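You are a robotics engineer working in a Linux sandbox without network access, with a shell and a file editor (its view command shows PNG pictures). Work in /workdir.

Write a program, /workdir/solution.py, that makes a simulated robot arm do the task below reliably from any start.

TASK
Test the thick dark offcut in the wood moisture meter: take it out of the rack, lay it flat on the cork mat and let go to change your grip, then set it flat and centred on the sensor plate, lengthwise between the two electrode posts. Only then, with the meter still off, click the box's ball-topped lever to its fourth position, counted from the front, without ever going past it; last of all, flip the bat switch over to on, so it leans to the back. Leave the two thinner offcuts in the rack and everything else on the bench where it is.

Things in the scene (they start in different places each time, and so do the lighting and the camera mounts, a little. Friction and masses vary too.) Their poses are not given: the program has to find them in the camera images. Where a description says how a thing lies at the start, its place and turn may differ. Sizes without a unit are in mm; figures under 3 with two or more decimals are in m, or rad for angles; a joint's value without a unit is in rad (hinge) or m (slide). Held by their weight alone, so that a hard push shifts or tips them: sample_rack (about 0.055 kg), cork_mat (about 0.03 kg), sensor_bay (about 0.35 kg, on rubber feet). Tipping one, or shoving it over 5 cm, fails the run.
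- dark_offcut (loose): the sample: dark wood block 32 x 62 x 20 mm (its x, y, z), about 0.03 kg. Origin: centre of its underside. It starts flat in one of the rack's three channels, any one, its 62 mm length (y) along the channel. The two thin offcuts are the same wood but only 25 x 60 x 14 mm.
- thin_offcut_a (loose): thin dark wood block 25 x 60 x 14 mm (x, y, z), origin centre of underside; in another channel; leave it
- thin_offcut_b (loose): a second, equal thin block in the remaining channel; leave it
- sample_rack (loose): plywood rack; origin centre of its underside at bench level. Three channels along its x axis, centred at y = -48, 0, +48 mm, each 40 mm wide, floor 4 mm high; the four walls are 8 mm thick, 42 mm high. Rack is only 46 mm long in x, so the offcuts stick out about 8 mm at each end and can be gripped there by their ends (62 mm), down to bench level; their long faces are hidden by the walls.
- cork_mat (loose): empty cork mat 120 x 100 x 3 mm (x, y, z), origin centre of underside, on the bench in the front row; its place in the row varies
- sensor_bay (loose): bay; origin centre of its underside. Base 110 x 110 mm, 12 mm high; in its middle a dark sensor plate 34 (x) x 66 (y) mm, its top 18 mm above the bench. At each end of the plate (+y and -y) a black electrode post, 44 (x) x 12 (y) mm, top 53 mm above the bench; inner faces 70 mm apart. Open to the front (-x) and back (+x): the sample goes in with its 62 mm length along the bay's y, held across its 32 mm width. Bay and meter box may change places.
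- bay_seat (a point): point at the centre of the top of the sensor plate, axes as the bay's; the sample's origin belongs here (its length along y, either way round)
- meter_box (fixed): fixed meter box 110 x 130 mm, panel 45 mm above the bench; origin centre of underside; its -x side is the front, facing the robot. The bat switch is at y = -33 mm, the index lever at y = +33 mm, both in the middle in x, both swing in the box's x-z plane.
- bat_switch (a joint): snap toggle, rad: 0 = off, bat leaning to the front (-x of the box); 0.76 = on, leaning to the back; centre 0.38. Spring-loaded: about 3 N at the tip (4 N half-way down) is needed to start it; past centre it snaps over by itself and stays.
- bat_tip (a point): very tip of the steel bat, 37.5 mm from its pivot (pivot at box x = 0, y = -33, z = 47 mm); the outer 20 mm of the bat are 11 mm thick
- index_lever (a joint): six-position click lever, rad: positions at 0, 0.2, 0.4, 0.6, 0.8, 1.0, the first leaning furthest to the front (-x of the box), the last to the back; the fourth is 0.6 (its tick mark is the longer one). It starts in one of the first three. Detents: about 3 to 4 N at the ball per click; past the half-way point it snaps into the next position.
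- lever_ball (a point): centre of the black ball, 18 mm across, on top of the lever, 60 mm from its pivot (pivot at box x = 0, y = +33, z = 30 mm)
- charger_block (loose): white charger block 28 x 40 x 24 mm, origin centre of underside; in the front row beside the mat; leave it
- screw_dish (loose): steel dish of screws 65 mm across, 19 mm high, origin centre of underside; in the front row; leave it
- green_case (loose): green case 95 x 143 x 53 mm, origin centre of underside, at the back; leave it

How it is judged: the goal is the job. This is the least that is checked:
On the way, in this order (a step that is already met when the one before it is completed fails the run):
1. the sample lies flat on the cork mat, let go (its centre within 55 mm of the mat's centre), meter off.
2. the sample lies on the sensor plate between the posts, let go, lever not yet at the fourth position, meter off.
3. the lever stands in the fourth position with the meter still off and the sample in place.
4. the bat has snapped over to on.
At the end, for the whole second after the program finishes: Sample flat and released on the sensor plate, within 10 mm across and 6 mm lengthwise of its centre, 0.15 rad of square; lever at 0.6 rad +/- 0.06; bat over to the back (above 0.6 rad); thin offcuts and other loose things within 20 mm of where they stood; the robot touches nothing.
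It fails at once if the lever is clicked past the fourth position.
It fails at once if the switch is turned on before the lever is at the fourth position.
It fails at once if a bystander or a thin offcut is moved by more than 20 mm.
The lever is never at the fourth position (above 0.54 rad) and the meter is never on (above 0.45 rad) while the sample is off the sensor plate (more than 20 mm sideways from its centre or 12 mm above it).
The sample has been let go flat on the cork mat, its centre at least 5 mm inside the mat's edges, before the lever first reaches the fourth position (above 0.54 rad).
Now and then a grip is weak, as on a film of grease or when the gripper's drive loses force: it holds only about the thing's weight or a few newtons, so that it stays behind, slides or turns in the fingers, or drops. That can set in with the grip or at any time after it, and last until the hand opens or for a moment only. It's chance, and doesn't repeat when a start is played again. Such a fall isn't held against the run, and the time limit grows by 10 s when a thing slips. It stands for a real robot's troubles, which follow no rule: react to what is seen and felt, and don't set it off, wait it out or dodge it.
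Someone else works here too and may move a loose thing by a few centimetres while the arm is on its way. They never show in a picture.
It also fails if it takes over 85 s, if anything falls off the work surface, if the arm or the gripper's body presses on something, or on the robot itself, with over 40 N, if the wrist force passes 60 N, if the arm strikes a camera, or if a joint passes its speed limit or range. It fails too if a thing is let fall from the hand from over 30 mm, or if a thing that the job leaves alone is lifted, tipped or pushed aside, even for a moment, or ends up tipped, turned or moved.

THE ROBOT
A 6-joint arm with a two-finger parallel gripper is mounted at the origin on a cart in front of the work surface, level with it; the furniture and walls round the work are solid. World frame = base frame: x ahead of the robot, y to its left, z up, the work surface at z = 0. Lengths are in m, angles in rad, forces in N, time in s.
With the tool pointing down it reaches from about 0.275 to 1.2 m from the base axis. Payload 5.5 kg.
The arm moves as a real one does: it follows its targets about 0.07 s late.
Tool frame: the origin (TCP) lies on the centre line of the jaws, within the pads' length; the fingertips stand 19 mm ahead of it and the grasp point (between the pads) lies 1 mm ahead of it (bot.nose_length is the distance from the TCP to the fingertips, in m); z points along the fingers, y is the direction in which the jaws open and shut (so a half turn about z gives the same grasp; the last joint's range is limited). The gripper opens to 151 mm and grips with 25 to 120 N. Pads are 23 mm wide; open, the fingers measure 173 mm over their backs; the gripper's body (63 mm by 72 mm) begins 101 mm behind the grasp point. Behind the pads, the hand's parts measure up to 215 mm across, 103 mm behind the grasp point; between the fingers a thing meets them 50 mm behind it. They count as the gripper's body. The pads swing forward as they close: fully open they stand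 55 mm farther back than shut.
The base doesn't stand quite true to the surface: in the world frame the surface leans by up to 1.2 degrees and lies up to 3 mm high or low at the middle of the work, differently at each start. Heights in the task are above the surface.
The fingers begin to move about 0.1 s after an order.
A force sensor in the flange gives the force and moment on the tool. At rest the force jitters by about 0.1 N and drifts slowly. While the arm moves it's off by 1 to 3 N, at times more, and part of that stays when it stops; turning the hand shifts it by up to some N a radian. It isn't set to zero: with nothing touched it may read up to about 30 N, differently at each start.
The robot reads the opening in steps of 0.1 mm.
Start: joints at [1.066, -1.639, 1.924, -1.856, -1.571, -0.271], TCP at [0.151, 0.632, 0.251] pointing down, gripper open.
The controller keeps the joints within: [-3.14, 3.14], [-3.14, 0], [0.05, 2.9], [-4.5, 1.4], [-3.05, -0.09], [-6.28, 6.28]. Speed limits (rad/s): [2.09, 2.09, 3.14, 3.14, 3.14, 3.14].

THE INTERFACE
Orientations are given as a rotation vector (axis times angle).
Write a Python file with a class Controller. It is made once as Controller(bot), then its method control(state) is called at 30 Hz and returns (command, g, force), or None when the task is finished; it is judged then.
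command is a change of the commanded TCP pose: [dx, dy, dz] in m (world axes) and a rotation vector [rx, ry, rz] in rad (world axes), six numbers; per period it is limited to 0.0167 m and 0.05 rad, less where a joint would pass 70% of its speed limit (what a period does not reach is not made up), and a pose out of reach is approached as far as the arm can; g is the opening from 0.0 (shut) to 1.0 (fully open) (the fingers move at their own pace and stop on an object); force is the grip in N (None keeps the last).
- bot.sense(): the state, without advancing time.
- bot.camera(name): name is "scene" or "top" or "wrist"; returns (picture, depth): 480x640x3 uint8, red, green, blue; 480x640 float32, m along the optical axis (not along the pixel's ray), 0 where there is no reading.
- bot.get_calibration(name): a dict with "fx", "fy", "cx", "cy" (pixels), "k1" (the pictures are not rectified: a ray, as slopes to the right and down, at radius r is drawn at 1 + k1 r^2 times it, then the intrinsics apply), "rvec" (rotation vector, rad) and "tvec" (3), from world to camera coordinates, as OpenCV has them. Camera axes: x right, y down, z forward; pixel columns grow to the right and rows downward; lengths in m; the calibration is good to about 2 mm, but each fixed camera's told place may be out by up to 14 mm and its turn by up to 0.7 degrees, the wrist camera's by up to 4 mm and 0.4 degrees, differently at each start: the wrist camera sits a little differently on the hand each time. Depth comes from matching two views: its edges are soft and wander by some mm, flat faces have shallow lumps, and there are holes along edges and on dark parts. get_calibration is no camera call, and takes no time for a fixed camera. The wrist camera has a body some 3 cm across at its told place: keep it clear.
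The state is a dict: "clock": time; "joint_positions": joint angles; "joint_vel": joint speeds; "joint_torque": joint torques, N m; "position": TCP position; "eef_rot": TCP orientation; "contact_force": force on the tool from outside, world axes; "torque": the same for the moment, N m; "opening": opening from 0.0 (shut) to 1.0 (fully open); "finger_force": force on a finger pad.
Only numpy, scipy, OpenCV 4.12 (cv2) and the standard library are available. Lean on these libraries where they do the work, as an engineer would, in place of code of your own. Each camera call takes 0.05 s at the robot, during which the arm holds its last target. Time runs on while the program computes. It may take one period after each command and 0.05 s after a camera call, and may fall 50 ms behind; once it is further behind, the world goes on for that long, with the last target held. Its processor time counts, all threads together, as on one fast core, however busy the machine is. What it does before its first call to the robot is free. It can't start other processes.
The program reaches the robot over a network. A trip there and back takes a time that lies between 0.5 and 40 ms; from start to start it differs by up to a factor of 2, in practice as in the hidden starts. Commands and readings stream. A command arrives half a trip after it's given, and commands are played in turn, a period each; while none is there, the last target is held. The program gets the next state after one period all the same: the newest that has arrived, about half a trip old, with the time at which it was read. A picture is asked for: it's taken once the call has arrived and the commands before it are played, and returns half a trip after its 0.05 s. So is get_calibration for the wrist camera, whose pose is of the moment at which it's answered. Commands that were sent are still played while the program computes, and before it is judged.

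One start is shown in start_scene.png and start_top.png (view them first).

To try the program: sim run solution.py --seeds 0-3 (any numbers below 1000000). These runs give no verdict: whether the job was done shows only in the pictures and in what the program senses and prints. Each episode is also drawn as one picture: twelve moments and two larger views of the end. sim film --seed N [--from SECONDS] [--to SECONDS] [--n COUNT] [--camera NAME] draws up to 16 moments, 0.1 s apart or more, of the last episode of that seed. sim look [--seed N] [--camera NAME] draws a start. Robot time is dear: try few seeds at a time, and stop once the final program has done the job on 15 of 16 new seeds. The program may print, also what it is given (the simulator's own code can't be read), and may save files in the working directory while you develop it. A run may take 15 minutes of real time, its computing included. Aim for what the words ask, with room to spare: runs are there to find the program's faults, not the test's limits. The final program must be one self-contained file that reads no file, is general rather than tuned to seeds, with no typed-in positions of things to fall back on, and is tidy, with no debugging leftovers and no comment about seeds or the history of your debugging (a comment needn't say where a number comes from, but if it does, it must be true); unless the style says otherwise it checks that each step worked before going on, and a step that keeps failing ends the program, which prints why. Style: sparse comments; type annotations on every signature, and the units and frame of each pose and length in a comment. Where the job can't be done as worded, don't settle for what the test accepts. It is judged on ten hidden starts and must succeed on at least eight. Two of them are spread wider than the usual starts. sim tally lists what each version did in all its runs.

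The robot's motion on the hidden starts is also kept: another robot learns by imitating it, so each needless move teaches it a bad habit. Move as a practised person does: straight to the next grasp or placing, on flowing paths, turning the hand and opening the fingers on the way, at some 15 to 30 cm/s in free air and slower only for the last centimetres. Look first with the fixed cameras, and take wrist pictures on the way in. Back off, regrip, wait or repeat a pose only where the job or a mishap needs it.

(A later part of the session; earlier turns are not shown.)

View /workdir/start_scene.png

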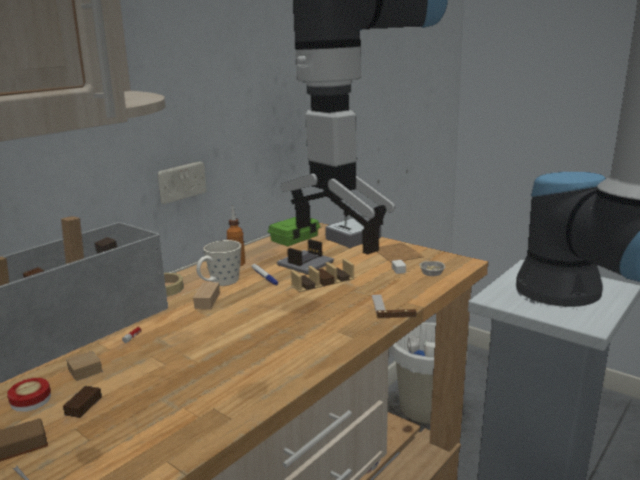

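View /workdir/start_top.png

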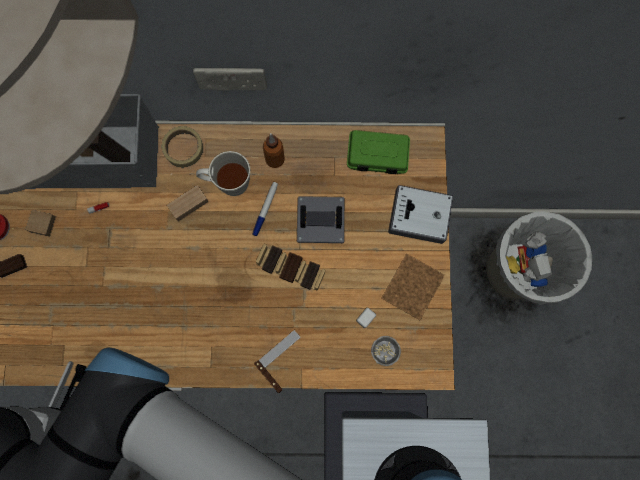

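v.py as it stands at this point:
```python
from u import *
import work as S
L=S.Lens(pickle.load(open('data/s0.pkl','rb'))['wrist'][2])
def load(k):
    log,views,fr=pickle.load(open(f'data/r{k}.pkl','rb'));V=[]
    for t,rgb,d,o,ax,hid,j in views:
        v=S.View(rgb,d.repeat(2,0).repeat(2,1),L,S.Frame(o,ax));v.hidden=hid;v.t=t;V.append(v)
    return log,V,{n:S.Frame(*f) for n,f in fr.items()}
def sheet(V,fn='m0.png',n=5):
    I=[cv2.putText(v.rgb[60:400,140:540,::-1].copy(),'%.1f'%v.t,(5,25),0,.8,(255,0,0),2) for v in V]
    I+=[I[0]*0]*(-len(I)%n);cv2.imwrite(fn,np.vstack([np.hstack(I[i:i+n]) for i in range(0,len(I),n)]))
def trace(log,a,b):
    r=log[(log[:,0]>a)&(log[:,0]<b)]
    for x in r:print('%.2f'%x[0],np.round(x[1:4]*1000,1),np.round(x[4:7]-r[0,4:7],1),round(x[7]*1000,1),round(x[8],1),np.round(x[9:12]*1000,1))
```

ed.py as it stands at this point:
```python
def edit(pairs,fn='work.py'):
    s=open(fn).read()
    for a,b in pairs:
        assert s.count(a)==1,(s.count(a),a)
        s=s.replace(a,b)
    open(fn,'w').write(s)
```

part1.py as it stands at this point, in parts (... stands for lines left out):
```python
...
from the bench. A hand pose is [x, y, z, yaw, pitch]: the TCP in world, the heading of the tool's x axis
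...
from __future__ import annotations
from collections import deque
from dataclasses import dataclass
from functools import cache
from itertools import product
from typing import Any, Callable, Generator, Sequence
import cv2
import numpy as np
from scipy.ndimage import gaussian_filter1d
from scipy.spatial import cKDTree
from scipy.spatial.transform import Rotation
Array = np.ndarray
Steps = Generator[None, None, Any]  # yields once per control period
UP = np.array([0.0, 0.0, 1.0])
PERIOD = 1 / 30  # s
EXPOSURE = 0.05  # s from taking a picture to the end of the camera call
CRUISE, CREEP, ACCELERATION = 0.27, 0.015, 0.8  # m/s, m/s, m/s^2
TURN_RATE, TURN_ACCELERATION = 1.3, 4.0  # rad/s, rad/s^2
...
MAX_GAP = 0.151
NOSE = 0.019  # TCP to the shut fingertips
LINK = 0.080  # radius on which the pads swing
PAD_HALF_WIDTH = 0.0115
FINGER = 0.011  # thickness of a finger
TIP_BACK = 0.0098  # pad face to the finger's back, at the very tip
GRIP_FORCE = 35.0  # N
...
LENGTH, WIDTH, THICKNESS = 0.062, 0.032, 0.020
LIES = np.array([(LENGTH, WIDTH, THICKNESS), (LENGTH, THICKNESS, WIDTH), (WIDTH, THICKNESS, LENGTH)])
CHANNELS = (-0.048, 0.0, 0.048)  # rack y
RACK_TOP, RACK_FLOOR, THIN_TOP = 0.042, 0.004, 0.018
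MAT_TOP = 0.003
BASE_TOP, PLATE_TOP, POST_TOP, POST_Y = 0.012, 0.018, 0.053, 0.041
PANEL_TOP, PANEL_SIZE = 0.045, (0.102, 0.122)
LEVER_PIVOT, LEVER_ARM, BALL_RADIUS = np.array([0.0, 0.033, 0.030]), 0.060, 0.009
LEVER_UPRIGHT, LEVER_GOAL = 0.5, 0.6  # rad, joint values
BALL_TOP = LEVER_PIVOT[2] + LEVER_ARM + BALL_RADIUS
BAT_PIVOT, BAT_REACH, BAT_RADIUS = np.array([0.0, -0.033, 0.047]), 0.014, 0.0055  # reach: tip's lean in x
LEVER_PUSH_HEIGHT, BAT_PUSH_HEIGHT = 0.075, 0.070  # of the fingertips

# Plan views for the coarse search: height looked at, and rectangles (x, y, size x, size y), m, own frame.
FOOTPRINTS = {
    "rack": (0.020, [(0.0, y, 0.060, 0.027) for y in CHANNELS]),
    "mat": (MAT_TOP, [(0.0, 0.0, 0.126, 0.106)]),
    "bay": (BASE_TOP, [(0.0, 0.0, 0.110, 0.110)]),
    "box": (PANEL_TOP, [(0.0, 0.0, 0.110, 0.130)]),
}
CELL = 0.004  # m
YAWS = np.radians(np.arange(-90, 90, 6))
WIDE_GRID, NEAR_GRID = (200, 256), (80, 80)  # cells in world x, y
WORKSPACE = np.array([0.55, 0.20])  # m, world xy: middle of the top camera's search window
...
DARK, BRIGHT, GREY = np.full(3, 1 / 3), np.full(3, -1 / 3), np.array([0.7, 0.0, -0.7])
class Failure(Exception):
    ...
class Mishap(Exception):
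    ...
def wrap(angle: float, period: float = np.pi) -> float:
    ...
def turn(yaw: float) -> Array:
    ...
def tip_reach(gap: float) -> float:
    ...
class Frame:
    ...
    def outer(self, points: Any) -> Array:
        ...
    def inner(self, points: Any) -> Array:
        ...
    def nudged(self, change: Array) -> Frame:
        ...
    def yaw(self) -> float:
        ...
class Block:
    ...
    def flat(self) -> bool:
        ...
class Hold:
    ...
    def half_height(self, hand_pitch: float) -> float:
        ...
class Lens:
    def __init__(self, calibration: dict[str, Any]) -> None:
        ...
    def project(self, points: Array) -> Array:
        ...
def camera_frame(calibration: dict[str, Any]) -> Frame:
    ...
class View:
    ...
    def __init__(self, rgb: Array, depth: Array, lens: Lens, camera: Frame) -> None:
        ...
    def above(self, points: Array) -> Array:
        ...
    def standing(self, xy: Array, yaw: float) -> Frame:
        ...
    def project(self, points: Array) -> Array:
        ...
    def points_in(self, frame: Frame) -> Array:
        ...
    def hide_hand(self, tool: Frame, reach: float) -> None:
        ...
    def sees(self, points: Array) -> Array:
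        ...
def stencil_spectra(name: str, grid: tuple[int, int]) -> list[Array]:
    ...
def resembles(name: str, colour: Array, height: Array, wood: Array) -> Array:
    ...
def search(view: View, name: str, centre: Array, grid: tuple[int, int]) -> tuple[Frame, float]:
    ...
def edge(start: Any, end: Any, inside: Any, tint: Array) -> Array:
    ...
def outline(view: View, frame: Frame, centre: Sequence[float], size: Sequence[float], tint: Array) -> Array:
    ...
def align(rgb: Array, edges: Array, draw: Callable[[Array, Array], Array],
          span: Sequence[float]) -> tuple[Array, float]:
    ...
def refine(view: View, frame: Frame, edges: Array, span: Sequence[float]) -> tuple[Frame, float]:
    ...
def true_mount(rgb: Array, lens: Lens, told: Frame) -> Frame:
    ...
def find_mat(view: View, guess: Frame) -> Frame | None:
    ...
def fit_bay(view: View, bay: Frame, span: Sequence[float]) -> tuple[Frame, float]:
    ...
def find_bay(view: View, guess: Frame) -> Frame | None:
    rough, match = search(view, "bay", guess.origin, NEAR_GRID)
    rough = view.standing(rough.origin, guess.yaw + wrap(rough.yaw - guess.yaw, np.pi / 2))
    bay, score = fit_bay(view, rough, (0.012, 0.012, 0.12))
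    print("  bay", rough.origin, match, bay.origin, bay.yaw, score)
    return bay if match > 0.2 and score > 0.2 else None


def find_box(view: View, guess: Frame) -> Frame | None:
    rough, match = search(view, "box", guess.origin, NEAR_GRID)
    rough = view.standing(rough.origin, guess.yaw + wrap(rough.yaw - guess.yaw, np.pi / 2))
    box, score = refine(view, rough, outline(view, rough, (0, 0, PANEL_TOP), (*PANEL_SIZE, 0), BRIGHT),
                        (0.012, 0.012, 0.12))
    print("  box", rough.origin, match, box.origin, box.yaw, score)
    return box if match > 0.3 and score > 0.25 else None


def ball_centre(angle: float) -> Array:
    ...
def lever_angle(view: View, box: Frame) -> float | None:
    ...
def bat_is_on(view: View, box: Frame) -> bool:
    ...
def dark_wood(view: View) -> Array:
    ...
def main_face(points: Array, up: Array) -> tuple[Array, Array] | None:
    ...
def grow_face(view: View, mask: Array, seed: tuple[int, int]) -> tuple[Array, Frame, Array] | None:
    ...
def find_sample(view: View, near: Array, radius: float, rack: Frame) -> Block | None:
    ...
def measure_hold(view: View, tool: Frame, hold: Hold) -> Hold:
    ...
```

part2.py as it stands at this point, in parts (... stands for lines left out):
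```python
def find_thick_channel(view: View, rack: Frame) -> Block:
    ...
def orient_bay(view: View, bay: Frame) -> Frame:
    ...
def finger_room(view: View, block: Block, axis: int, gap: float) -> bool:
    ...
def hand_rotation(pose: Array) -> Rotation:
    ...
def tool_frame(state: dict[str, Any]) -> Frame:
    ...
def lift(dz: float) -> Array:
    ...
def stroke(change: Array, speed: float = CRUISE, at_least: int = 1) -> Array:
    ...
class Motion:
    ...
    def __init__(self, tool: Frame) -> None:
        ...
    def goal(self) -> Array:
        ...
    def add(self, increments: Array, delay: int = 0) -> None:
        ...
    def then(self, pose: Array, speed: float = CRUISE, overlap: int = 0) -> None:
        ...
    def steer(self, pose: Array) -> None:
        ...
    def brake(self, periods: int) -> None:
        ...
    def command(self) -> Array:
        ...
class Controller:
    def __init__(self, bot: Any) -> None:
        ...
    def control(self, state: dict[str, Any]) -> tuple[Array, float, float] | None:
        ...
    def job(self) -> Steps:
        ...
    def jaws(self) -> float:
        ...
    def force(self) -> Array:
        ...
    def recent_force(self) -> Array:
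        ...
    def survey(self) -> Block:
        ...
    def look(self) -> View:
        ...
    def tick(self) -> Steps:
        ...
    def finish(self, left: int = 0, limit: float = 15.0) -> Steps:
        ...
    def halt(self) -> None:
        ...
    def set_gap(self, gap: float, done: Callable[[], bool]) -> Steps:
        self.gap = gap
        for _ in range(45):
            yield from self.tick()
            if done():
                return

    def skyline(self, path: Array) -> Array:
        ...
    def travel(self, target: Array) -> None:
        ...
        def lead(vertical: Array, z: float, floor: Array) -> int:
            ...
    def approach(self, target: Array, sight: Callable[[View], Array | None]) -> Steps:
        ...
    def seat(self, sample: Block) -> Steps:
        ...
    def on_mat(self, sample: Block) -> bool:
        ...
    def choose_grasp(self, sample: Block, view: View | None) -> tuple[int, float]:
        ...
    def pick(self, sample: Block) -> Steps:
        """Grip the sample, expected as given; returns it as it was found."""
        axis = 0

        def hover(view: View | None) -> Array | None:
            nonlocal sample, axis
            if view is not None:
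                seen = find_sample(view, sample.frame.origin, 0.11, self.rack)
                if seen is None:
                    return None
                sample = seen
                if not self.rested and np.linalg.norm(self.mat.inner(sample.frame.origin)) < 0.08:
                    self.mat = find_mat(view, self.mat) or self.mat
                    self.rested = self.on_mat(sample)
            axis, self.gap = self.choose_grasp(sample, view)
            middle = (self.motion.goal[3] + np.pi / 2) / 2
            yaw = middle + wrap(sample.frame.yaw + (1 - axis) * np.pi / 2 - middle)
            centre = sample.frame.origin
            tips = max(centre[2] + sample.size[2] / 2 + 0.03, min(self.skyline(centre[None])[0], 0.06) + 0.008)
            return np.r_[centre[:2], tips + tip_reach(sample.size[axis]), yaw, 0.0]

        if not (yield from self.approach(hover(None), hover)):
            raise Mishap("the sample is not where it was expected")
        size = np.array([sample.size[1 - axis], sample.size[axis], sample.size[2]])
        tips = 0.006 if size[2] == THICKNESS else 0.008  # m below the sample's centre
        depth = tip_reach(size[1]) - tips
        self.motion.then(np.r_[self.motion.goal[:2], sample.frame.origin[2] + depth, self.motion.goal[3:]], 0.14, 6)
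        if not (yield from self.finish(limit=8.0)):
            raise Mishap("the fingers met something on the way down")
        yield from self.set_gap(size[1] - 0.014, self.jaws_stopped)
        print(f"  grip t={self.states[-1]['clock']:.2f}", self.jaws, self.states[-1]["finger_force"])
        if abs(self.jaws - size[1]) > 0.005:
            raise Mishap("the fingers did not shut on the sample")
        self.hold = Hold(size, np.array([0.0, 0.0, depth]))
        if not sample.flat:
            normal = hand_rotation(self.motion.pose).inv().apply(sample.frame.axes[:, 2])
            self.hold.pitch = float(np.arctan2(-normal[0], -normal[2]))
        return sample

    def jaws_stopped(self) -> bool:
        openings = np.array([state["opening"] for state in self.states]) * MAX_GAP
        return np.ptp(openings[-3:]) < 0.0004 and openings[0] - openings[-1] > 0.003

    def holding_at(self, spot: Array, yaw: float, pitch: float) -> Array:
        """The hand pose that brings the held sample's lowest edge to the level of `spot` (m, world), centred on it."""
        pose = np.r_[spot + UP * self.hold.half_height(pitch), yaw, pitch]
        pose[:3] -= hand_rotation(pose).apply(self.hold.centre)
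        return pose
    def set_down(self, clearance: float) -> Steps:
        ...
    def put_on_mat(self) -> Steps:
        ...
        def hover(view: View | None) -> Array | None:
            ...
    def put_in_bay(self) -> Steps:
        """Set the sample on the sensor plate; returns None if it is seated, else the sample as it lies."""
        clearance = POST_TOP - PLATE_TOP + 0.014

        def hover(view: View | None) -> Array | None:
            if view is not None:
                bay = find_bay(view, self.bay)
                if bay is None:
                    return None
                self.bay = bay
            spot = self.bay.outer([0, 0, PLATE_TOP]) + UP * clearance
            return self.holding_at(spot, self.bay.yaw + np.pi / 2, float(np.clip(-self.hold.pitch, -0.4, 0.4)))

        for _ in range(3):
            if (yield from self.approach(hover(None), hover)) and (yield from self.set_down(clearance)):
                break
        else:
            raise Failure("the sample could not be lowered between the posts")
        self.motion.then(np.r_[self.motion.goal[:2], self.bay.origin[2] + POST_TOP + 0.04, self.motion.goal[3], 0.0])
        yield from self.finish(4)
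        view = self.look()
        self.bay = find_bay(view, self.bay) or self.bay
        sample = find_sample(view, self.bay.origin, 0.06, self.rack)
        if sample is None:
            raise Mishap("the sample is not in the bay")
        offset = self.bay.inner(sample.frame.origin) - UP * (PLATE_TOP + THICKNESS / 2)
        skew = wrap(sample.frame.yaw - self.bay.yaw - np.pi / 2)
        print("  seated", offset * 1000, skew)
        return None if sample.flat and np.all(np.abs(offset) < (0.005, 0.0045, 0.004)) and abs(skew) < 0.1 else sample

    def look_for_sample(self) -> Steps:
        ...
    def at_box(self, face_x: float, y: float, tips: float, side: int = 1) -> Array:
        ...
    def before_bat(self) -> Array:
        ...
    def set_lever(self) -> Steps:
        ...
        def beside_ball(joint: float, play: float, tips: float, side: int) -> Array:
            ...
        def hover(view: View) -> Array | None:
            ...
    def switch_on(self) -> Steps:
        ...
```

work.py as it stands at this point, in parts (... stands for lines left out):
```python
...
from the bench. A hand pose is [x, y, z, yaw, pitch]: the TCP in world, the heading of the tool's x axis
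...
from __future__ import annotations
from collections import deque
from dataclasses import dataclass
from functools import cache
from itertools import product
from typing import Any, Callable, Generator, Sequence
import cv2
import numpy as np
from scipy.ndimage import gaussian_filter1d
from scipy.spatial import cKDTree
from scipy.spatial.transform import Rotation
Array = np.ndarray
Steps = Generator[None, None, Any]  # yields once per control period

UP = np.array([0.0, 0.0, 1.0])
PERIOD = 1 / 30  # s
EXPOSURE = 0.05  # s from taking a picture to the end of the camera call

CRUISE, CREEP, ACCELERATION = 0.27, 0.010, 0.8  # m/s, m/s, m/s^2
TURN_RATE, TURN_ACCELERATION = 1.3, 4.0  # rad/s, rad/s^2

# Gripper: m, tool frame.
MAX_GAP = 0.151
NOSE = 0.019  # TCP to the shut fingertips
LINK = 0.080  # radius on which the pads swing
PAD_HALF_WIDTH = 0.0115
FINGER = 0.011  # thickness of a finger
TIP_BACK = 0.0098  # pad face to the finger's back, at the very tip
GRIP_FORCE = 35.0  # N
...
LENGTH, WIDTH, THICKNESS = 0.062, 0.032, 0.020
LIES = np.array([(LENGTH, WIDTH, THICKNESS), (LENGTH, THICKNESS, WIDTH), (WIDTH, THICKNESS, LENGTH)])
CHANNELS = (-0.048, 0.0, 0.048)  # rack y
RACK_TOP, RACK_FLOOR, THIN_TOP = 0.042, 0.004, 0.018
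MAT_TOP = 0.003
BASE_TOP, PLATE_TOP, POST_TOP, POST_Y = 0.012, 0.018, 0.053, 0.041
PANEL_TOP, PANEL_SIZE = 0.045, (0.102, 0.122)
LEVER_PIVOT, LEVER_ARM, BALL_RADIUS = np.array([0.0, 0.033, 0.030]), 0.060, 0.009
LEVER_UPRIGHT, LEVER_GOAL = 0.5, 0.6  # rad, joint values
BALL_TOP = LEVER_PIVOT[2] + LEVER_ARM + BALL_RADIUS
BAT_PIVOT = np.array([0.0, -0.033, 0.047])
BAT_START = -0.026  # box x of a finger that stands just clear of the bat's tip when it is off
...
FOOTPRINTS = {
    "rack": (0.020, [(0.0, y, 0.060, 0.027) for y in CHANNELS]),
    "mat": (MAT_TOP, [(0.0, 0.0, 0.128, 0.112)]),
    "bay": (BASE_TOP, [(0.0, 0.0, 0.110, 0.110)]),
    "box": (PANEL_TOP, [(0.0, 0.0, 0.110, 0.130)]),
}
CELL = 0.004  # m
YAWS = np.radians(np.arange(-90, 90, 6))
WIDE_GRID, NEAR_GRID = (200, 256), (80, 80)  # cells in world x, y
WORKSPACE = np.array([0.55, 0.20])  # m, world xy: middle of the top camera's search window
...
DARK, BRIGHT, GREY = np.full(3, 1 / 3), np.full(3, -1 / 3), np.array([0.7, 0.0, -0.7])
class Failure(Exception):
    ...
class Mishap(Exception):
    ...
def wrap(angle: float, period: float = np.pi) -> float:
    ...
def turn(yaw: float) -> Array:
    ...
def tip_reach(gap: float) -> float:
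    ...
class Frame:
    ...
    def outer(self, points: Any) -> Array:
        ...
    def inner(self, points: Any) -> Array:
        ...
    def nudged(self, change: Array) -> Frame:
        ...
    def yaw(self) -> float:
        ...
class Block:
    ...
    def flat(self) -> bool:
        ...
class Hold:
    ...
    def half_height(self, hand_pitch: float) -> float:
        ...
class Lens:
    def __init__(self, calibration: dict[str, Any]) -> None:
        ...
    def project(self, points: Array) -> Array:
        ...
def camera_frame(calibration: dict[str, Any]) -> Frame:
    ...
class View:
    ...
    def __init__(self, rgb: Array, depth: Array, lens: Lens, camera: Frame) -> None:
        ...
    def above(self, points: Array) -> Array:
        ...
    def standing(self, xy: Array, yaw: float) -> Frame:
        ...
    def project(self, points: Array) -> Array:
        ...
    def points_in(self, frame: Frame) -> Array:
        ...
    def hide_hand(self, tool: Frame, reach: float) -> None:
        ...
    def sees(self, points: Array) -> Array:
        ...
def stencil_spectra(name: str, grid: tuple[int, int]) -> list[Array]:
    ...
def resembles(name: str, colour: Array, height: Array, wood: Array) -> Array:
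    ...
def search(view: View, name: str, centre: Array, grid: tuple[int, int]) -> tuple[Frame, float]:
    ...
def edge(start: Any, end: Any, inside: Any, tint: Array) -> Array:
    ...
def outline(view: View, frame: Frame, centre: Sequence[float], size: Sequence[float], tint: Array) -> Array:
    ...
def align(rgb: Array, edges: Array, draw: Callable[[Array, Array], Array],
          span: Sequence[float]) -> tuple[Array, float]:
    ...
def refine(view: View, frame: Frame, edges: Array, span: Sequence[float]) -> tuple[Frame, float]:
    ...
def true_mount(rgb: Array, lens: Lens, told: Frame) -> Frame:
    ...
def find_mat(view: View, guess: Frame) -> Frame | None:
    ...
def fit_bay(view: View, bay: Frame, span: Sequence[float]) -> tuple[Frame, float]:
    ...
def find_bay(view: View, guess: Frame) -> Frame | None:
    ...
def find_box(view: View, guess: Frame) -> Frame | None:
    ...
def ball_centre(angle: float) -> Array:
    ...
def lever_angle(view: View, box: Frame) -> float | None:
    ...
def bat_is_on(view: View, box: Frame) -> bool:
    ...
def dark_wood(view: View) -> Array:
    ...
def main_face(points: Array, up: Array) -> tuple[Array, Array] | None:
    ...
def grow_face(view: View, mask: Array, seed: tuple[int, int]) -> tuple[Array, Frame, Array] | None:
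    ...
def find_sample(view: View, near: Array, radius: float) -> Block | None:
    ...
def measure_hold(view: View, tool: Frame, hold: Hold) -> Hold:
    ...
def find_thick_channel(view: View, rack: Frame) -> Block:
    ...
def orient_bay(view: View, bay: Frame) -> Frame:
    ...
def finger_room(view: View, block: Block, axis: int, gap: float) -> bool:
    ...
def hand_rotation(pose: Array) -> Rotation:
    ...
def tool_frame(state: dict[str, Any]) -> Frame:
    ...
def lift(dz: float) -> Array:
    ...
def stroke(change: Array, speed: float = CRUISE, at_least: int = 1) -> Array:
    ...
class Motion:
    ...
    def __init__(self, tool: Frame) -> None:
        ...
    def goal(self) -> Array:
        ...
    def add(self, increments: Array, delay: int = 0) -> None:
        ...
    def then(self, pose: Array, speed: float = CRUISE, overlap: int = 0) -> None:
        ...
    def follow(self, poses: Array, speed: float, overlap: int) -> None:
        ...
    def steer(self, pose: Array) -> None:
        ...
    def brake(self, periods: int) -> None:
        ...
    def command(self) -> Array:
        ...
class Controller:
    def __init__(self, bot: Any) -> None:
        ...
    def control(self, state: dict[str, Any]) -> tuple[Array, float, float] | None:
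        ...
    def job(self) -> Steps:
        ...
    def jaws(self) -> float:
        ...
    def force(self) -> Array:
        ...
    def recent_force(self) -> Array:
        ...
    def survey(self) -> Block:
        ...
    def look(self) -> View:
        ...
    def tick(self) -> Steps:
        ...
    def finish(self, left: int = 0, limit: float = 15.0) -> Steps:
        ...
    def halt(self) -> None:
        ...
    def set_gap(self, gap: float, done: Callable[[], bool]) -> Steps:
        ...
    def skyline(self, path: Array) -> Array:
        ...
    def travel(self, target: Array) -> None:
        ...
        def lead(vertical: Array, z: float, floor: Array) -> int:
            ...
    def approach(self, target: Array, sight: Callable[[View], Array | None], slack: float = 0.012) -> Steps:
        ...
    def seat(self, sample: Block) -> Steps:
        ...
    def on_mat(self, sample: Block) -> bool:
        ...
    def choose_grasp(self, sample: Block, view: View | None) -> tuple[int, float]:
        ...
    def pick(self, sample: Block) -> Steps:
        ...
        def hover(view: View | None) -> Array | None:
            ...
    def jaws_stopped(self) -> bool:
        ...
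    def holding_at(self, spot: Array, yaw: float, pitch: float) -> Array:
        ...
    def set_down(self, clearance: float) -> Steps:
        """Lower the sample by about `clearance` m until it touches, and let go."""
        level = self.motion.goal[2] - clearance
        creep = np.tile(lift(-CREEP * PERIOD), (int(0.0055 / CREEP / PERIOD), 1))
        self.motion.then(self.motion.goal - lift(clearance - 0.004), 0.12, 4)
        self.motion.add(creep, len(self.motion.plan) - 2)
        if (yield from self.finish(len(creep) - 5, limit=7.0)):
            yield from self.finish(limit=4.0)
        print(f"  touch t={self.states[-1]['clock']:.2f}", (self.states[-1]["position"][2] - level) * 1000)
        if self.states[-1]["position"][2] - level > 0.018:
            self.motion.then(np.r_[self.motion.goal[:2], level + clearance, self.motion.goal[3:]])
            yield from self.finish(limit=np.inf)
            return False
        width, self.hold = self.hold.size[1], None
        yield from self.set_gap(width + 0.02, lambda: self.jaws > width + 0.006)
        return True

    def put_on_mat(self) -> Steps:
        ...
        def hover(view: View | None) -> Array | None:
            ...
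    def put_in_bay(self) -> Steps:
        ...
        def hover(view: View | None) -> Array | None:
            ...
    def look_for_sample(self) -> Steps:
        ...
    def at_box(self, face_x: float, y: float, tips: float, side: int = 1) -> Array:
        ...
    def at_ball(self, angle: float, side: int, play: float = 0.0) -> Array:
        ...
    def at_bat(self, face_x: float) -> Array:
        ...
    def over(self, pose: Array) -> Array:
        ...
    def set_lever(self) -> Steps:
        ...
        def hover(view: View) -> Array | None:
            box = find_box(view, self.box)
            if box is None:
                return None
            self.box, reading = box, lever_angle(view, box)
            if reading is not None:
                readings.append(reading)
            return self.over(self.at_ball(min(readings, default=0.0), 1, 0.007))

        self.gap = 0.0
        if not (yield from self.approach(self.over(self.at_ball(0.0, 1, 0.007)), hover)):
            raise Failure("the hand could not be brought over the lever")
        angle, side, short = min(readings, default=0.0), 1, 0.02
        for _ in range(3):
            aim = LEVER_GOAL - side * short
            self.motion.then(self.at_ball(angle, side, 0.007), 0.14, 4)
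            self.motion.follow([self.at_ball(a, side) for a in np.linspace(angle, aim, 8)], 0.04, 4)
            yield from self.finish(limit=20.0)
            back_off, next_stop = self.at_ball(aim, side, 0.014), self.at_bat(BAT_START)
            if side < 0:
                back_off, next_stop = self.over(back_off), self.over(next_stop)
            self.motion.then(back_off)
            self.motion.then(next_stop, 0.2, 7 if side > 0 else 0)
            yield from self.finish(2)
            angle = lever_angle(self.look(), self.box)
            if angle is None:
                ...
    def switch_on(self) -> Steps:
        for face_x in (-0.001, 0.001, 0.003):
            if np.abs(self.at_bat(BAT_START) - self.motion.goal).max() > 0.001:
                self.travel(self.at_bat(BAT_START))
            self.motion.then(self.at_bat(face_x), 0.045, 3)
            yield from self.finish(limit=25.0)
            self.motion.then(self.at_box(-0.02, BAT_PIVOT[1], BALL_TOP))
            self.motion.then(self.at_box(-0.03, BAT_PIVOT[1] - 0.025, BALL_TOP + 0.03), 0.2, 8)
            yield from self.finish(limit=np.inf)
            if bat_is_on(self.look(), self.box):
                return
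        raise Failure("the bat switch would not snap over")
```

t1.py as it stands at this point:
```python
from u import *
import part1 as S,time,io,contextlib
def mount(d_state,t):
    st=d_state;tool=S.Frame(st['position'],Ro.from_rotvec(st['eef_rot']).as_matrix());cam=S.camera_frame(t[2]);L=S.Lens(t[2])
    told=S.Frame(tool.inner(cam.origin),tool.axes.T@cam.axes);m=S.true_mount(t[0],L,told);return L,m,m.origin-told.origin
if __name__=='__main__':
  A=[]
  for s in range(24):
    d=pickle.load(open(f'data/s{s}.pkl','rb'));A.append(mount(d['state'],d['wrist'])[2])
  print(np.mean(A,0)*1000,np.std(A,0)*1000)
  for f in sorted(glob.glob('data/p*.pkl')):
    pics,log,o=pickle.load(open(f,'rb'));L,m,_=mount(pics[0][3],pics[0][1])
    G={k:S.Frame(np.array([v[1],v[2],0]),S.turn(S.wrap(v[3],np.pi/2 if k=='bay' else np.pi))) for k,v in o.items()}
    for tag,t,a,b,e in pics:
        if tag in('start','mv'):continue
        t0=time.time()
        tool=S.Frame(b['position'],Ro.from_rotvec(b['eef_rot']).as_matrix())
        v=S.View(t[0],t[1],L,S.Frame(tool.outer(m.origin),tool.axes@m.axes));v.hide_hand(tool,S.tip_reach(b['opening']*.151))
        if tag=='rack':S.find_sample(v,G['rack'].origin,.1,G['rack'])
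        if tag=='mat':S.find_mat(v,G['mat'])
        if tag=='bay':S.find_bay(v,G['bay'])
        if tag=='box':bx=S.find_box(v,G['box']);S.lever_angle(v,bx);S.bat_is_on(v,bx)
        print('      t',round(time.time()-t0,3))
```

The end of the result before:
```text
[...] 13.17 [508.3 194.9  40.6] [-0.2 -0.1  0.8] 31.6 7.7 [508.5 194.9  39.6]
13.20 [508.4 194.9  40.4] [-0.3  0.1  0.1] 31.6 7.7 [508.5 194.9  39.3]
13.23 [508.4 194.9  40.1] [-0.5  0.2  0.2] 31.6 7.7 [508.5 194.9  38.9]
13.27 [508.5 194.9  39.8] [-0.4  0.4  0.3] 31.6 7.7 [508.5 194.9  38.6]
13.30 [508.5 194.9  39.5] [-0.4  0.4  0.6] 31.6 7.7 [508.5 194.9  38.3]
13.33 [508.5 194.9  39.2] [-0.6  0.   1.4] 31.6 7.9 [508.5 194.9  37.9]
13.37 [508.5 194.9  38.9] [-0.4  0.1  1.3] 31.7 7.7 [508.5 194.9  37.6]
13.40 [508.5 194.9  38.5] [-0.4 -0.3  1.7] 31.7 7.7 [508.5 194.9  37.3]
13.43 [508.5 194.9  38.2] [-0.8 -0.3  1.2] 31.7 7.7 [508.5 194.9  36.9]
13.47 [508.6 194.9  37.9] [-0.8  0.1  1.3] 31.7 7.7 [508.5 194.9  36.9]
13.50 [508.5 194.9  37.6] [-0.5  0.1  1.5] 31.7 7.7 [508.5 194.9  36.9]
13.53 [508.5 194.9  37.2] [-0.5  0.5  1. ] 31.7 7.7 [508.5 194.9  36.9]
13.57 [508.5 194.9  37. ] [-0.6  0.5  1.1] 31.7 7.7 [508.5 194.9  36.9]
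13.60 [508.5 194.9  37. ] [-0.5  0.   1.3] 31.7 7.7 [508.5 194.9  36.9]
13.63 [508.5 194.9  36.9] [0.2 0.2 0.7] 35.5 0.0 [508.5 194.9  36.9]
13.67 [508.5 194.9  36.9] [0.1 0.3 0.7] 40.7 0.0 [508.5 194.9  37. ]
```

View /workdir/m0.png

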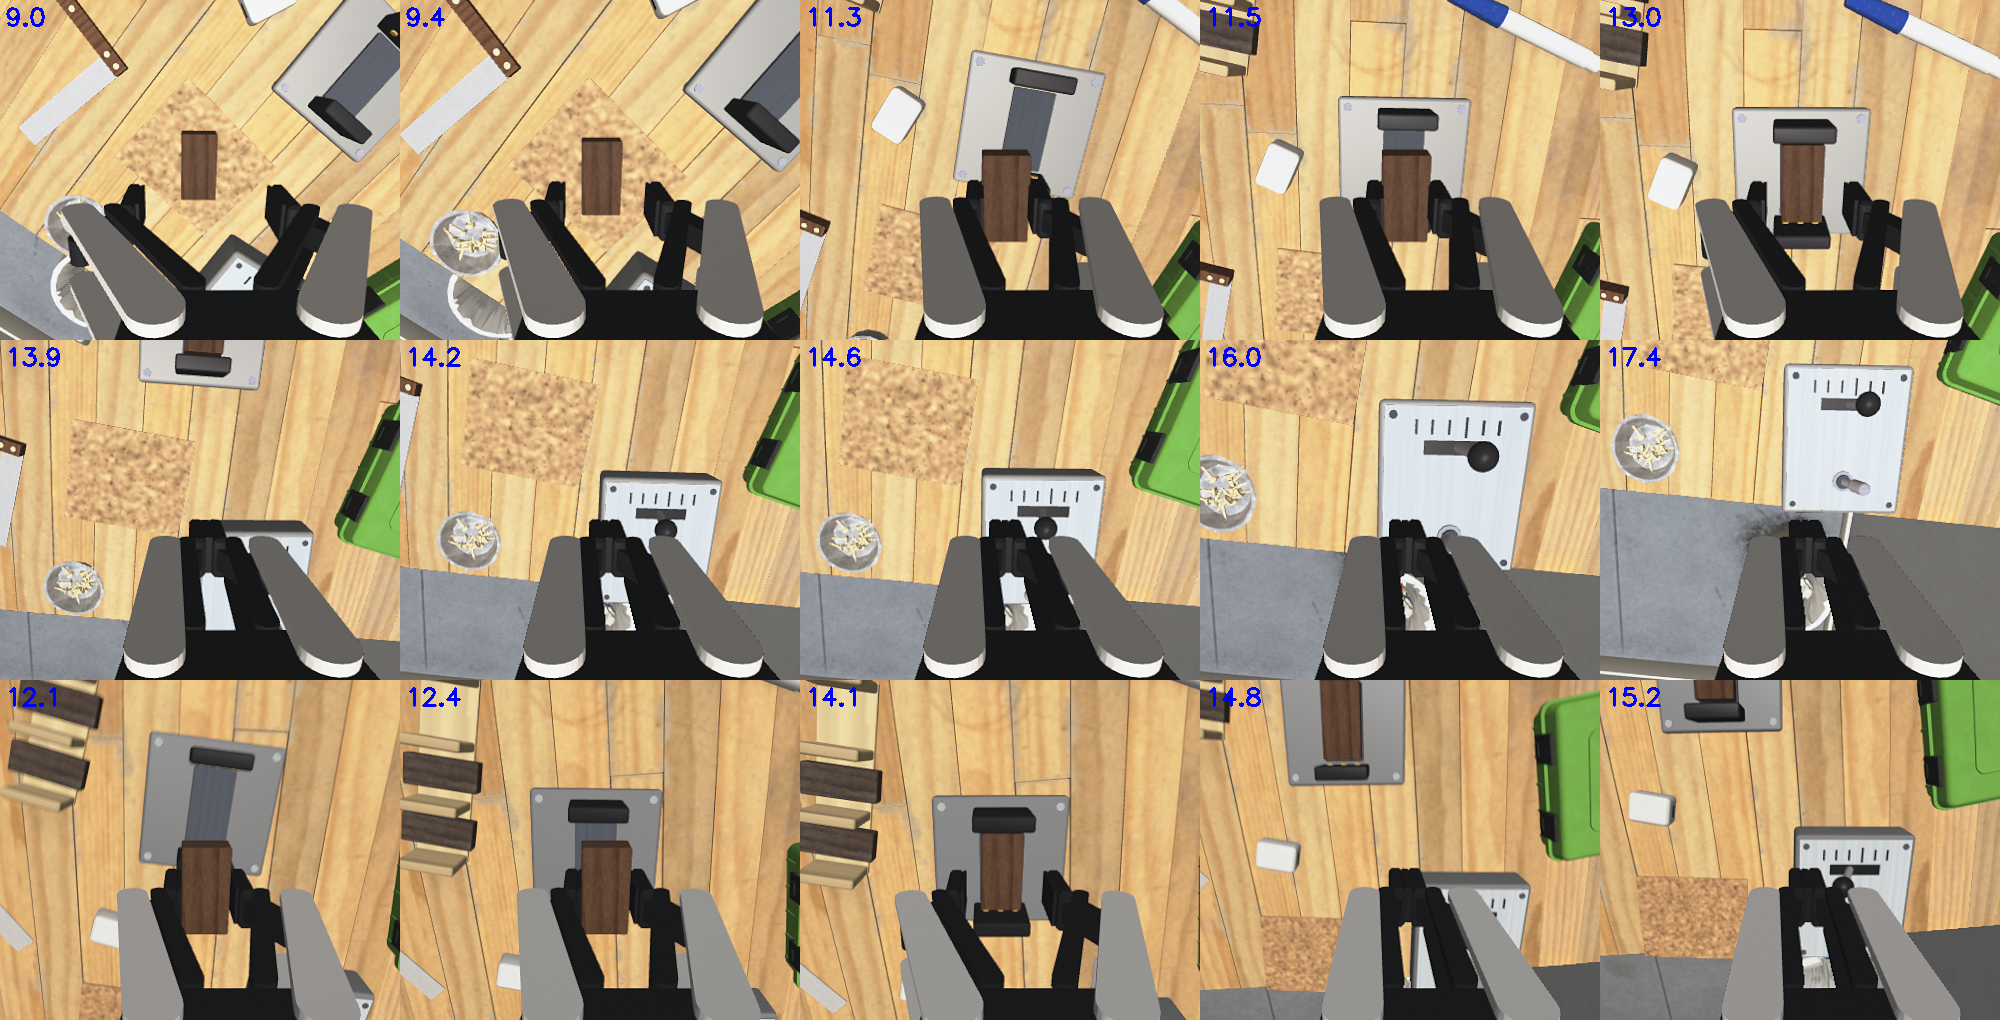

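```bash
cd /workdir; cat > t5.py <<'E'
from v import *
I=[]
for k in (42465,7317,52429):
    log,V,F=load(k);row=[]
    for v in V[-3:]:
        print(v.plane,v.above(F['box'].origin));bx=F['box'];b2=S.find_box(v,bx);a=S.lever_angle(v,bx);S.lever_angle(v,b2)
        P=bx.inner(v.points[v.valid&~v.hidden]);print('panel',np.median(P[(abs(P[:,0])<.045)&(abs(P[:,1])<.055),2]))
        im=cv2.resize(v.rgb[...,::-1].copy(),None,fx=3,fy=3)
        for p in v.project(bx.outer(S.outline(v,bx,(0,0,.045),(.102,.122,0),S.BRIGHT)[:,0])):cv2.circle(im,tuple(np.int32(p*3+1)),2,(0,0,255),-1)
        t=np.linspace(0,6.28,20)
        for p in v.project(bx.outer(S.ball_centre(a))+.009*np.c_[np.cos(t),np.sin(t)]@v.camera.axes[:,:2].T):cv2.circle(im,tuple(np.int32(p*3+1)),1,(0,255,0),-1)
        row.append(im[220:900,880:1540])
    I.append(np.hstack(row))
cv2.imwrite('m0.png',np.vstack(I))
E
python3 t5.py
```

View /workdir/m0.png

```text
[-0.0006  0.0176 -0.0052] -3.3615407506182304e-10
  box [ 0.6034 -0.0113 -0.0058] 0.41047149896621704 [ 0.6036 -0.012  -0.0058] 0.10277800099492664 0.585543700238873
  lever 0.4099999999999998 48.800925925925924
  lever 0.4099999999999998 61.157407407407405
panel 0.04553272905449343
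[-0.0005  0.0209 -0.0051] -0.000147611049094859
  box [ 0.6034 -0.0153 -0.0057] 0.6375347971916199 [ 0.604  -0.0125 -0.0057] 0.0806903990343486 0.5871440117817536
  lever 0.5999999999999996 54.74537037037037
  lever 0.6099999999999997 92.46759259259257
panel 0.045498399591300205
[-0.0006  0.02   -0.0051] -0.00014430990218453153
  box [ 0.6034 -0.0153 -0.0057] 0.8152492642402649 [ 0.6048 -0.0148 -0.0057] 0.07349631919186536 0.58684757167046
  lever 0.6799999999999996 57.91666666666667
  lever 0.6099999999999997 171.70833333333334
panel 0.045493850904274366
[ 0.006   0.0126 -0.0063] -2.6384379533603286e-09
  box [ 0.6104 -0.0194 -0.0029] 0.42333984375 [ 0.6103 -0.0234 -0.0029] -0.11006070938834497 0.5951286253313405
  lever 0.20999999999999983 85.22222222222223
  lever 0.20999999999999983 85.39814814814815
panel 0.04518883455699475
[ 0.0058  0.011  -0.0062] 2.7401310668426562e-05
  box [ 0.6104 -0.0234 -0.0029] 0.6686224341392517 [ 0.6116 -0.0239 -0.0029] -0.10141346885106164 0.6140226399913044
  lever 0.6199999999999997 157.02777777777777
  lever 0.6099999999999997 153.70833333333334
panel 0.04502542554557895
[ 0.0057  0.0111 -0.0059] -0.00026677106002509065
  box [ 0.6104 -0.0234 -0.0026] 0.8249607086181641 [ 0.612  -0.0237 -0.0026] -0.10477233488315237 0.6710891775227821
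  lever 0.6399999999999997 169.26388888888889
  lever 0.6099999999999997 169.7314814814815
panel 0.045278535654131244
[ 0.0096  0.0121 -0.0079] -1.6893477363527643e-09
  box [0.576  0.2035 0.0001] 0.47867098450660706 [0.58   0.1995 0.0001] 0.11275961964039144 0.5999106143117306
  lever 0.2899999999999998 143.39814814814815
  lever 0.2899999999999998 143.3101851851852
panel 0.04558887539971244
[ 0.0102  0.0123 -0.0082] -5.639861387225255e-05
  box [0.58   0.1995 0.0002] 0.665276288986206 [0.5813 0.1996 0.0002] 0.11371187930258454 0.617816470312065
  lever 0.6199999999999997 156.49074074074076
  lever 0.5999999999999996 156.44444444444443
panel 0.045524505823045375
[ 0.0095  0.0129 -0.0077] -0.0002411596425591885
  box [0.58   0.1995 0.0004] 0.8248184323310852 [0.5812 0.1999 0.0004] 0.11419216222728847 0.6332735633537282
  lever 0.6299999999999997 149.00462962962962
  lever 0.5999999999999996 146.50462962962965
panel 0.04570522817173746
```

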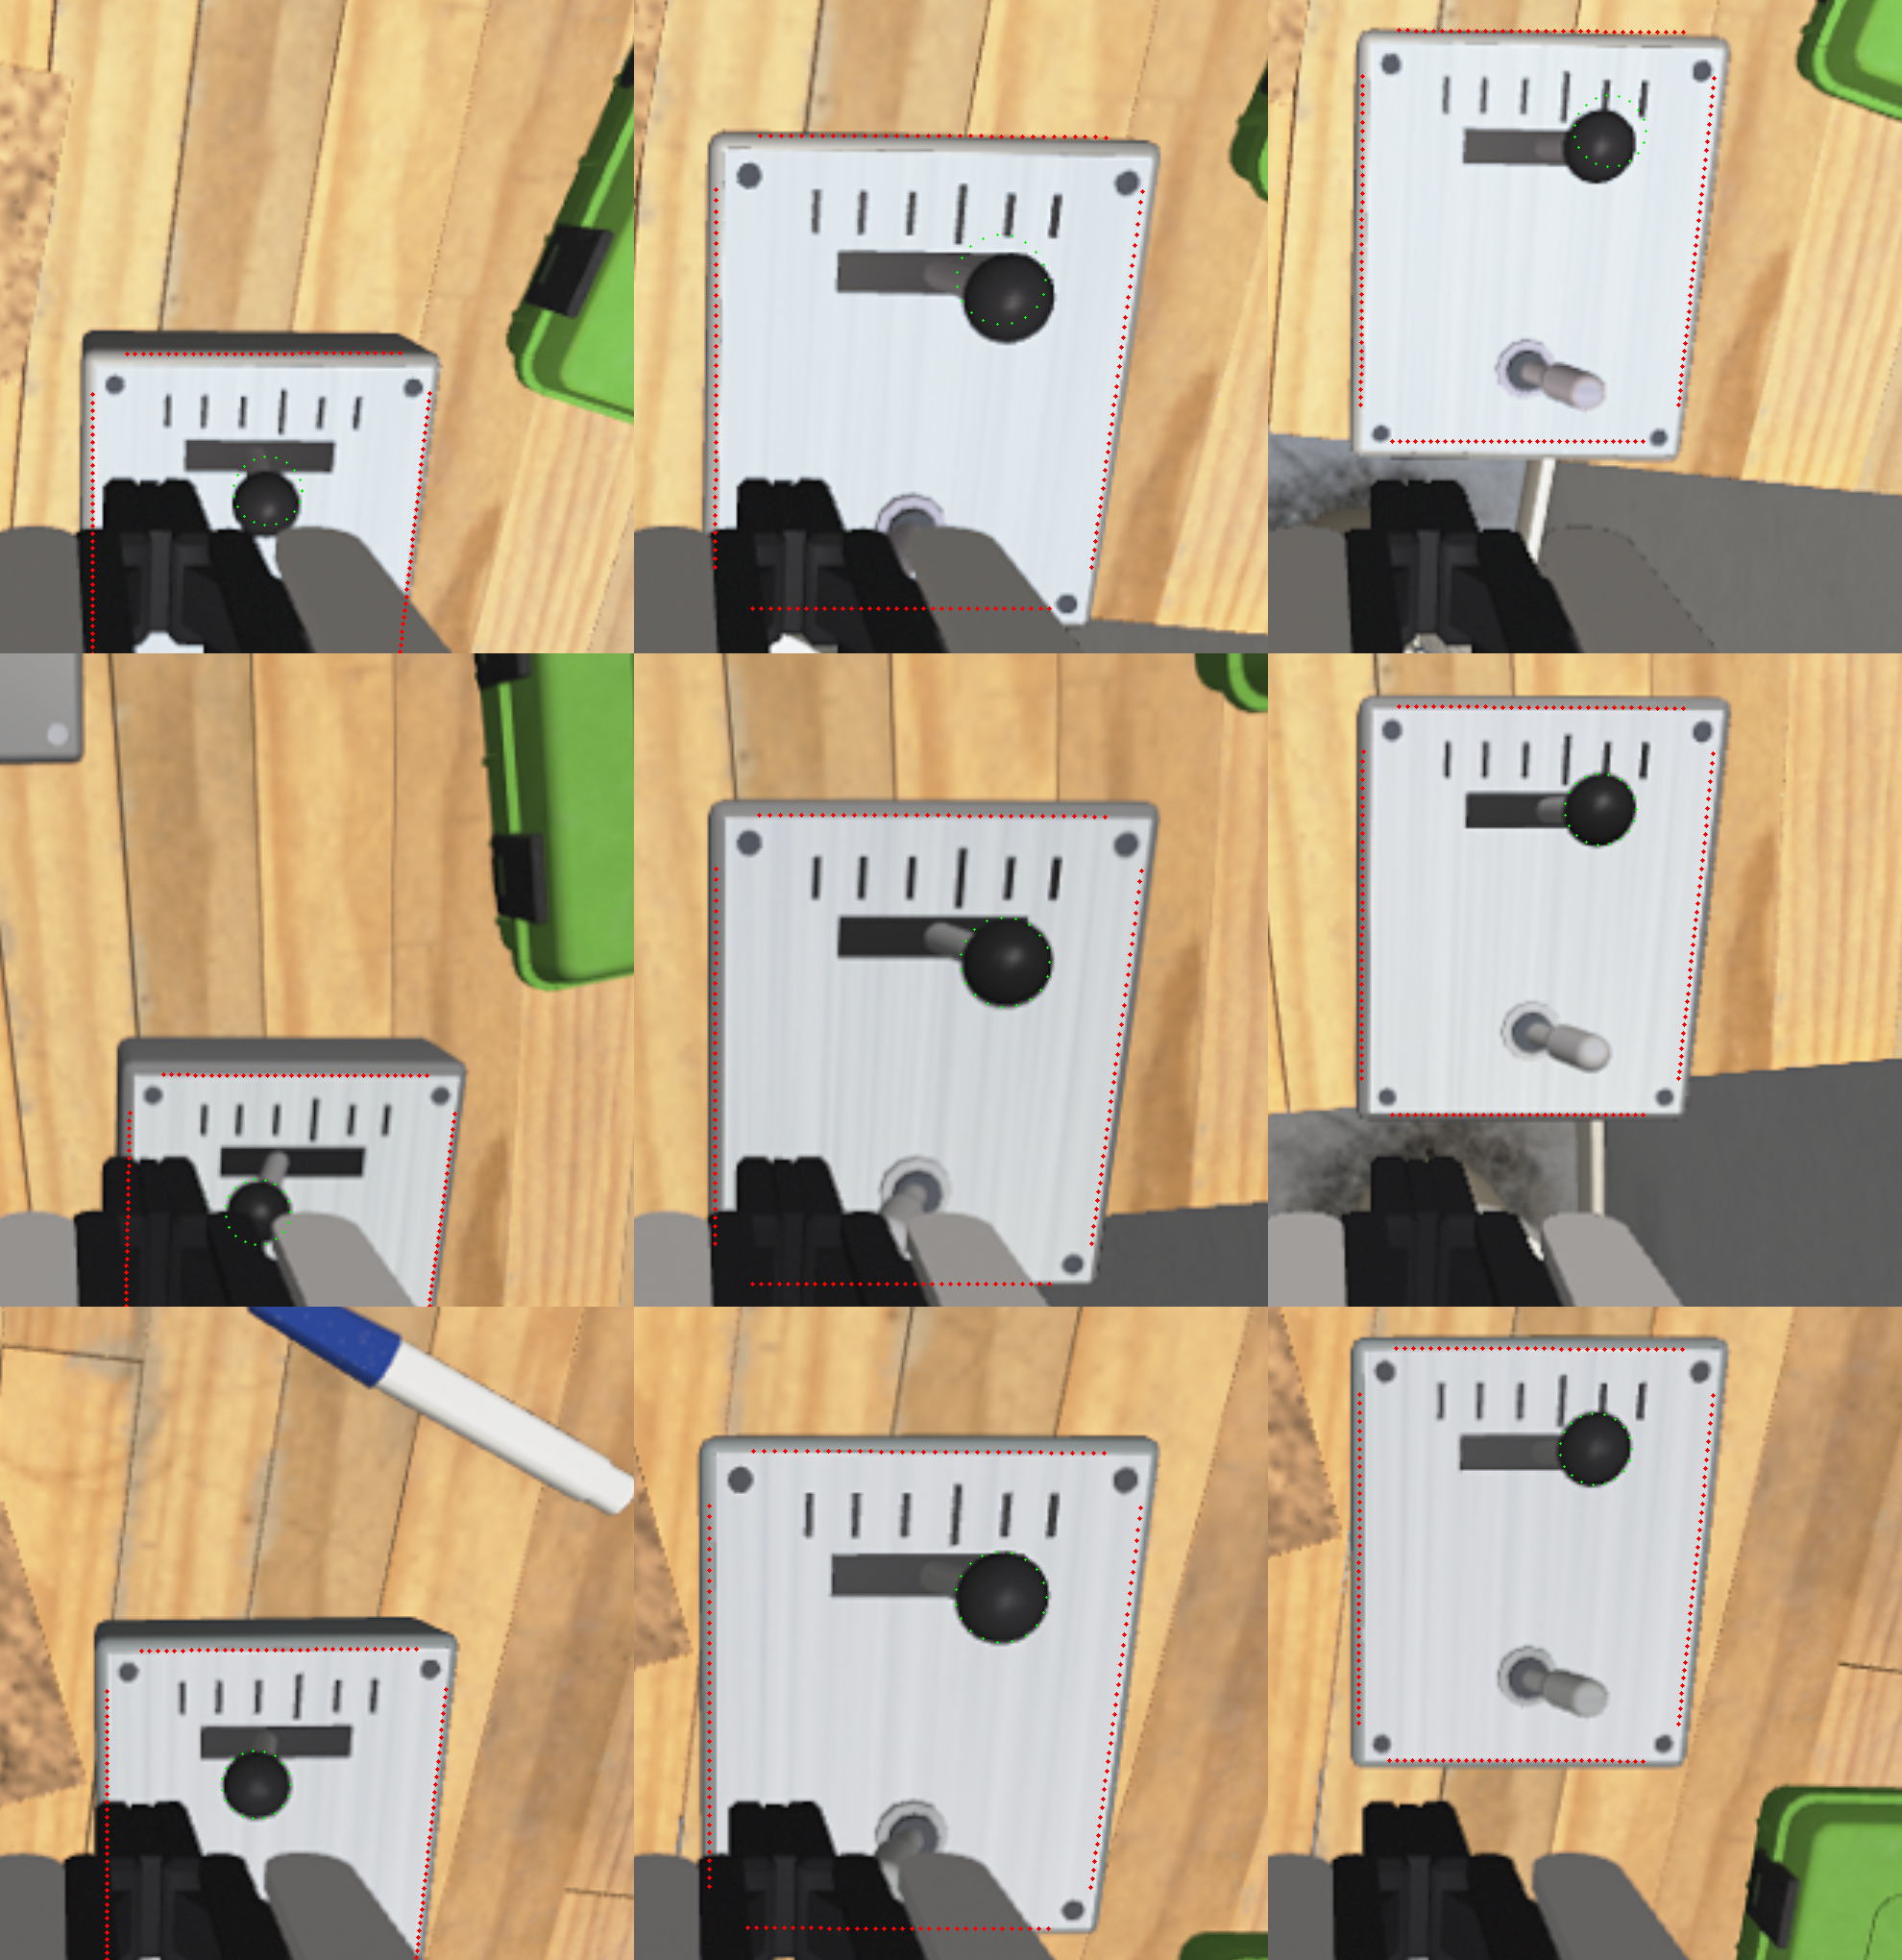

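```bash
cd /workdir; python3 - <<'E'
from ed import edit
edit([
('''    box, score = refine(view, rough, outline(view, rough, (0, 0, PANEL_TOP), (*PANEL_SIZE, 0), BRIGHT),
                        (0.012, 0.012, 0.12))
''','''    panel = outline(view, rough, (0, 0, PANEL_TOP), (*PANEL_SIZE, 0), BRIGHT)
    marks = np.concatenate([outline(view, rough, (x, y, PANEL_TOP), (a, b, 0), DARK) for x, y, a, b in PANEL_MARKS])
    box, _ = refine(view, rough, np.r_[panel, marks], (0.012, 0.012, 0.12))
    # Glare can wash out the panel's rim, so the marks alone have the last word.
    box, score = refine(view, box, marks, (0.004, 0.004, 0.04))
'''),
("match > 0.3 and score > 0.25","match > 0.15 and score > 0.3"),
("match > 0.2 and score > 0.2","match > 0.15 and score > 0.33"),
("BALL_TOP = ",'''PANEL_MARKS = [  # dark on the panel: x, y, size x, size y
    (0.0, 0.033, 0.045, 0.010),  # slot
    *((x, y, 0.005, 0.005) for x, y in product((-0.045, 0.045), (-0.055, 0.055))),  # screws
    *((LEVER_ARM * np.sin(0.2 * n - LEVER_UPRIGHT), 0.047, 0.002, 0.010) for n in range(6)),  # ticks
]
BALL_TOP = '''),
('''        yield from self.set_gap(size[1] - 0.014, self.jaws_stopped)
''','''        yield from self.set_gap(size[1] - 0.014, lambda: self.jaws < size[1] + 0.005 and self.jaws_still())
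'''),
('''    def jaws_stopped(self) -> bool:
        openings = np.array([state["opening"] for state in self.states]) * MAX_GAP
        return np.ptp(openings[-3:]) < 0.0004 and openings[0] - openings[-1] > 0.003
''','''    def jaws_still(self) -> bool:
        return np.ptp([state["opening"] for state in self.states][-3:]) * MAX_GAP < 0.0004
'''),
("for _ in range(45):","for _ in range(30):"),
("0.27, 0.010, 0.8","0.27, 0.007, 0.8"),
("int(0.0055 / CREEP","int(0.004 / CREEP"),
("clearance - 0.004), 0.12, 4)","clearance - 0.0032), 0.12, 4)"),
('''            angle = lever_angle(self.look(), self.box)
''','''            view = self.look()
            self.box = find_box(view, self.box) or self.box
            angle = lever_angle(view, self.box)
'''),
('''            if np.abs(self.at_bat(BAT_START) - self.motion.goal).max() > 0.001:''','''            if self.motion.goal[2] > self.at_bat(BAT_START)[2] + 0.01:'''),
])
E
python3 t5.py | grep -E "box|lever" | awk 'NR%3!=2'; sed -i 's/import part1 as S/import work as S/; s/,.1,G\[.rack.\])/,.1)/' t1.py; python3 t1.py | grep -E "box|lever"
```

```text
  box [ 0.6034 -0.0113 -0.0058] 0.41047149896621704 [ 0.6034 -0.0152 -0.0059] 0.07686200840860109 0.6824120972744918
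  lever 0.3999999999999998 126.21759259259261
  box [ 0.6034 -0.0153 -0.0057] 0.6375347971916199 [ 0.6045 -0.0145 -0.0057] 0.07685122973911444 0.6822761064297019
  lever 0.5999999999999996 165.27777777777777
  box [ 0.6034 -0.0153 -0.0057] 0.8152492642402649 [ 0.6047 -0.0146 -0.0057] 0.0741361913358821 0.6288715280761971
  lever 0.6099999999999997 173.77314814814815
  box [ 0.6104 -0.0194 -0.0029] 0.42333984375 [ 0.6113 -0.0238 -0.0029] -0.1028612609329898 0.6958127669350421
  lever 0.19999999999999982 83.33796296296296
  box [ 0.6104 -0.0234 -0.0029] 0.6686224341392517 [ 0.6119 -0.0237 -0.0029] -0.10749313179324772 0.6844888301217044
  lever 0.5899999999999996 155.46296296296296
  box [ 0.6104 -0.0234 -0.0026] 0.8249607086181641 [ 0.6123 -0.0237 -0.0026] -0.10349240850551474 0.6510563535179882
  lever 0.5999999999999996 169.75462962962962
  box [0.576  0.2035 0.0001] 0.47867098450660706 [0.5803 0.1993 0.0001] 0.11547961993834772 0.6720641292701952
  lever 0.2899999999999998 144.80092592592592
  box [0.58   0.1995 0.0002] 0.665276288986206 [0.5815 0.1995 0.0002] 0.11419188208340099 0.6726053429704437
  lever 0.5999999999999996 155.16203703703704
  box [0.58   0.1995 0.0004] 0.8248184323310852 [0.5812 0.1998 0.0004] 0.1132321713520381 0.6325043520000434
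  lever 0.5999999999999996 148.63425925925927
  box [ 0.557   0.229  -0.0006] 0.5264572501182556 [ 0.5584  0.227  -0.0007] 0.5357184411546977 0.6431586326376497
  lever 0.08999999999999989 119.00925925925924
  box [ 0.561  0.229 -0.001] 0.8026899695396423 [ 0.5579  0.2276 -0.0009] 0.5322405951260633 0.6574978651295671
  lever 0.08999999999999989 128.27314814814815
  box [ 0.613  -0.023  -0.0027] 0.5892699360847473 [ 0.612  -0.0227 -0.0027] -0.10589549450730662 0.6894697699879215
  lever 0.18999999999999986 151.22685185185185
  box [ 0.613  -0.023  -0.0029] 0.7995869517326355 [ 0.6116 -0.0238 -0.0029] -0.10667080418069953 0.687025959935074
  lever 0.19999999999999982 172.1851851851852
  box [0.645  0.209  0.0003] 0.6601585149765015 [0.6462 0.2064 0.0003] -0.061288059189372704 0.6746232307186346
  lever 0.059999999999999915 170.06944444444446
  box [0.645 0.205 0.   ] 0.7932997941970825 [0.6469 0.207  0.0001] -0.06076206853990048 0.6796875379087944
  lever 0.059999999999999915 184.7037037037037
  box [0.649  0.201  0.0015] 0.6382301449775696 [0.6502 0.1991 0.0015] 0.04550118177832529 0.6952064205936623
  lever 0.1099999999999999 161.00925925925924
  box [0.653  0.201  0.0013] 0.7933517694473267 [0.6507 0.2005 0.0013] 0.04241135526419505 0.6897253027650497
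  lever 0.11999999999999988 177.0138888888889
```

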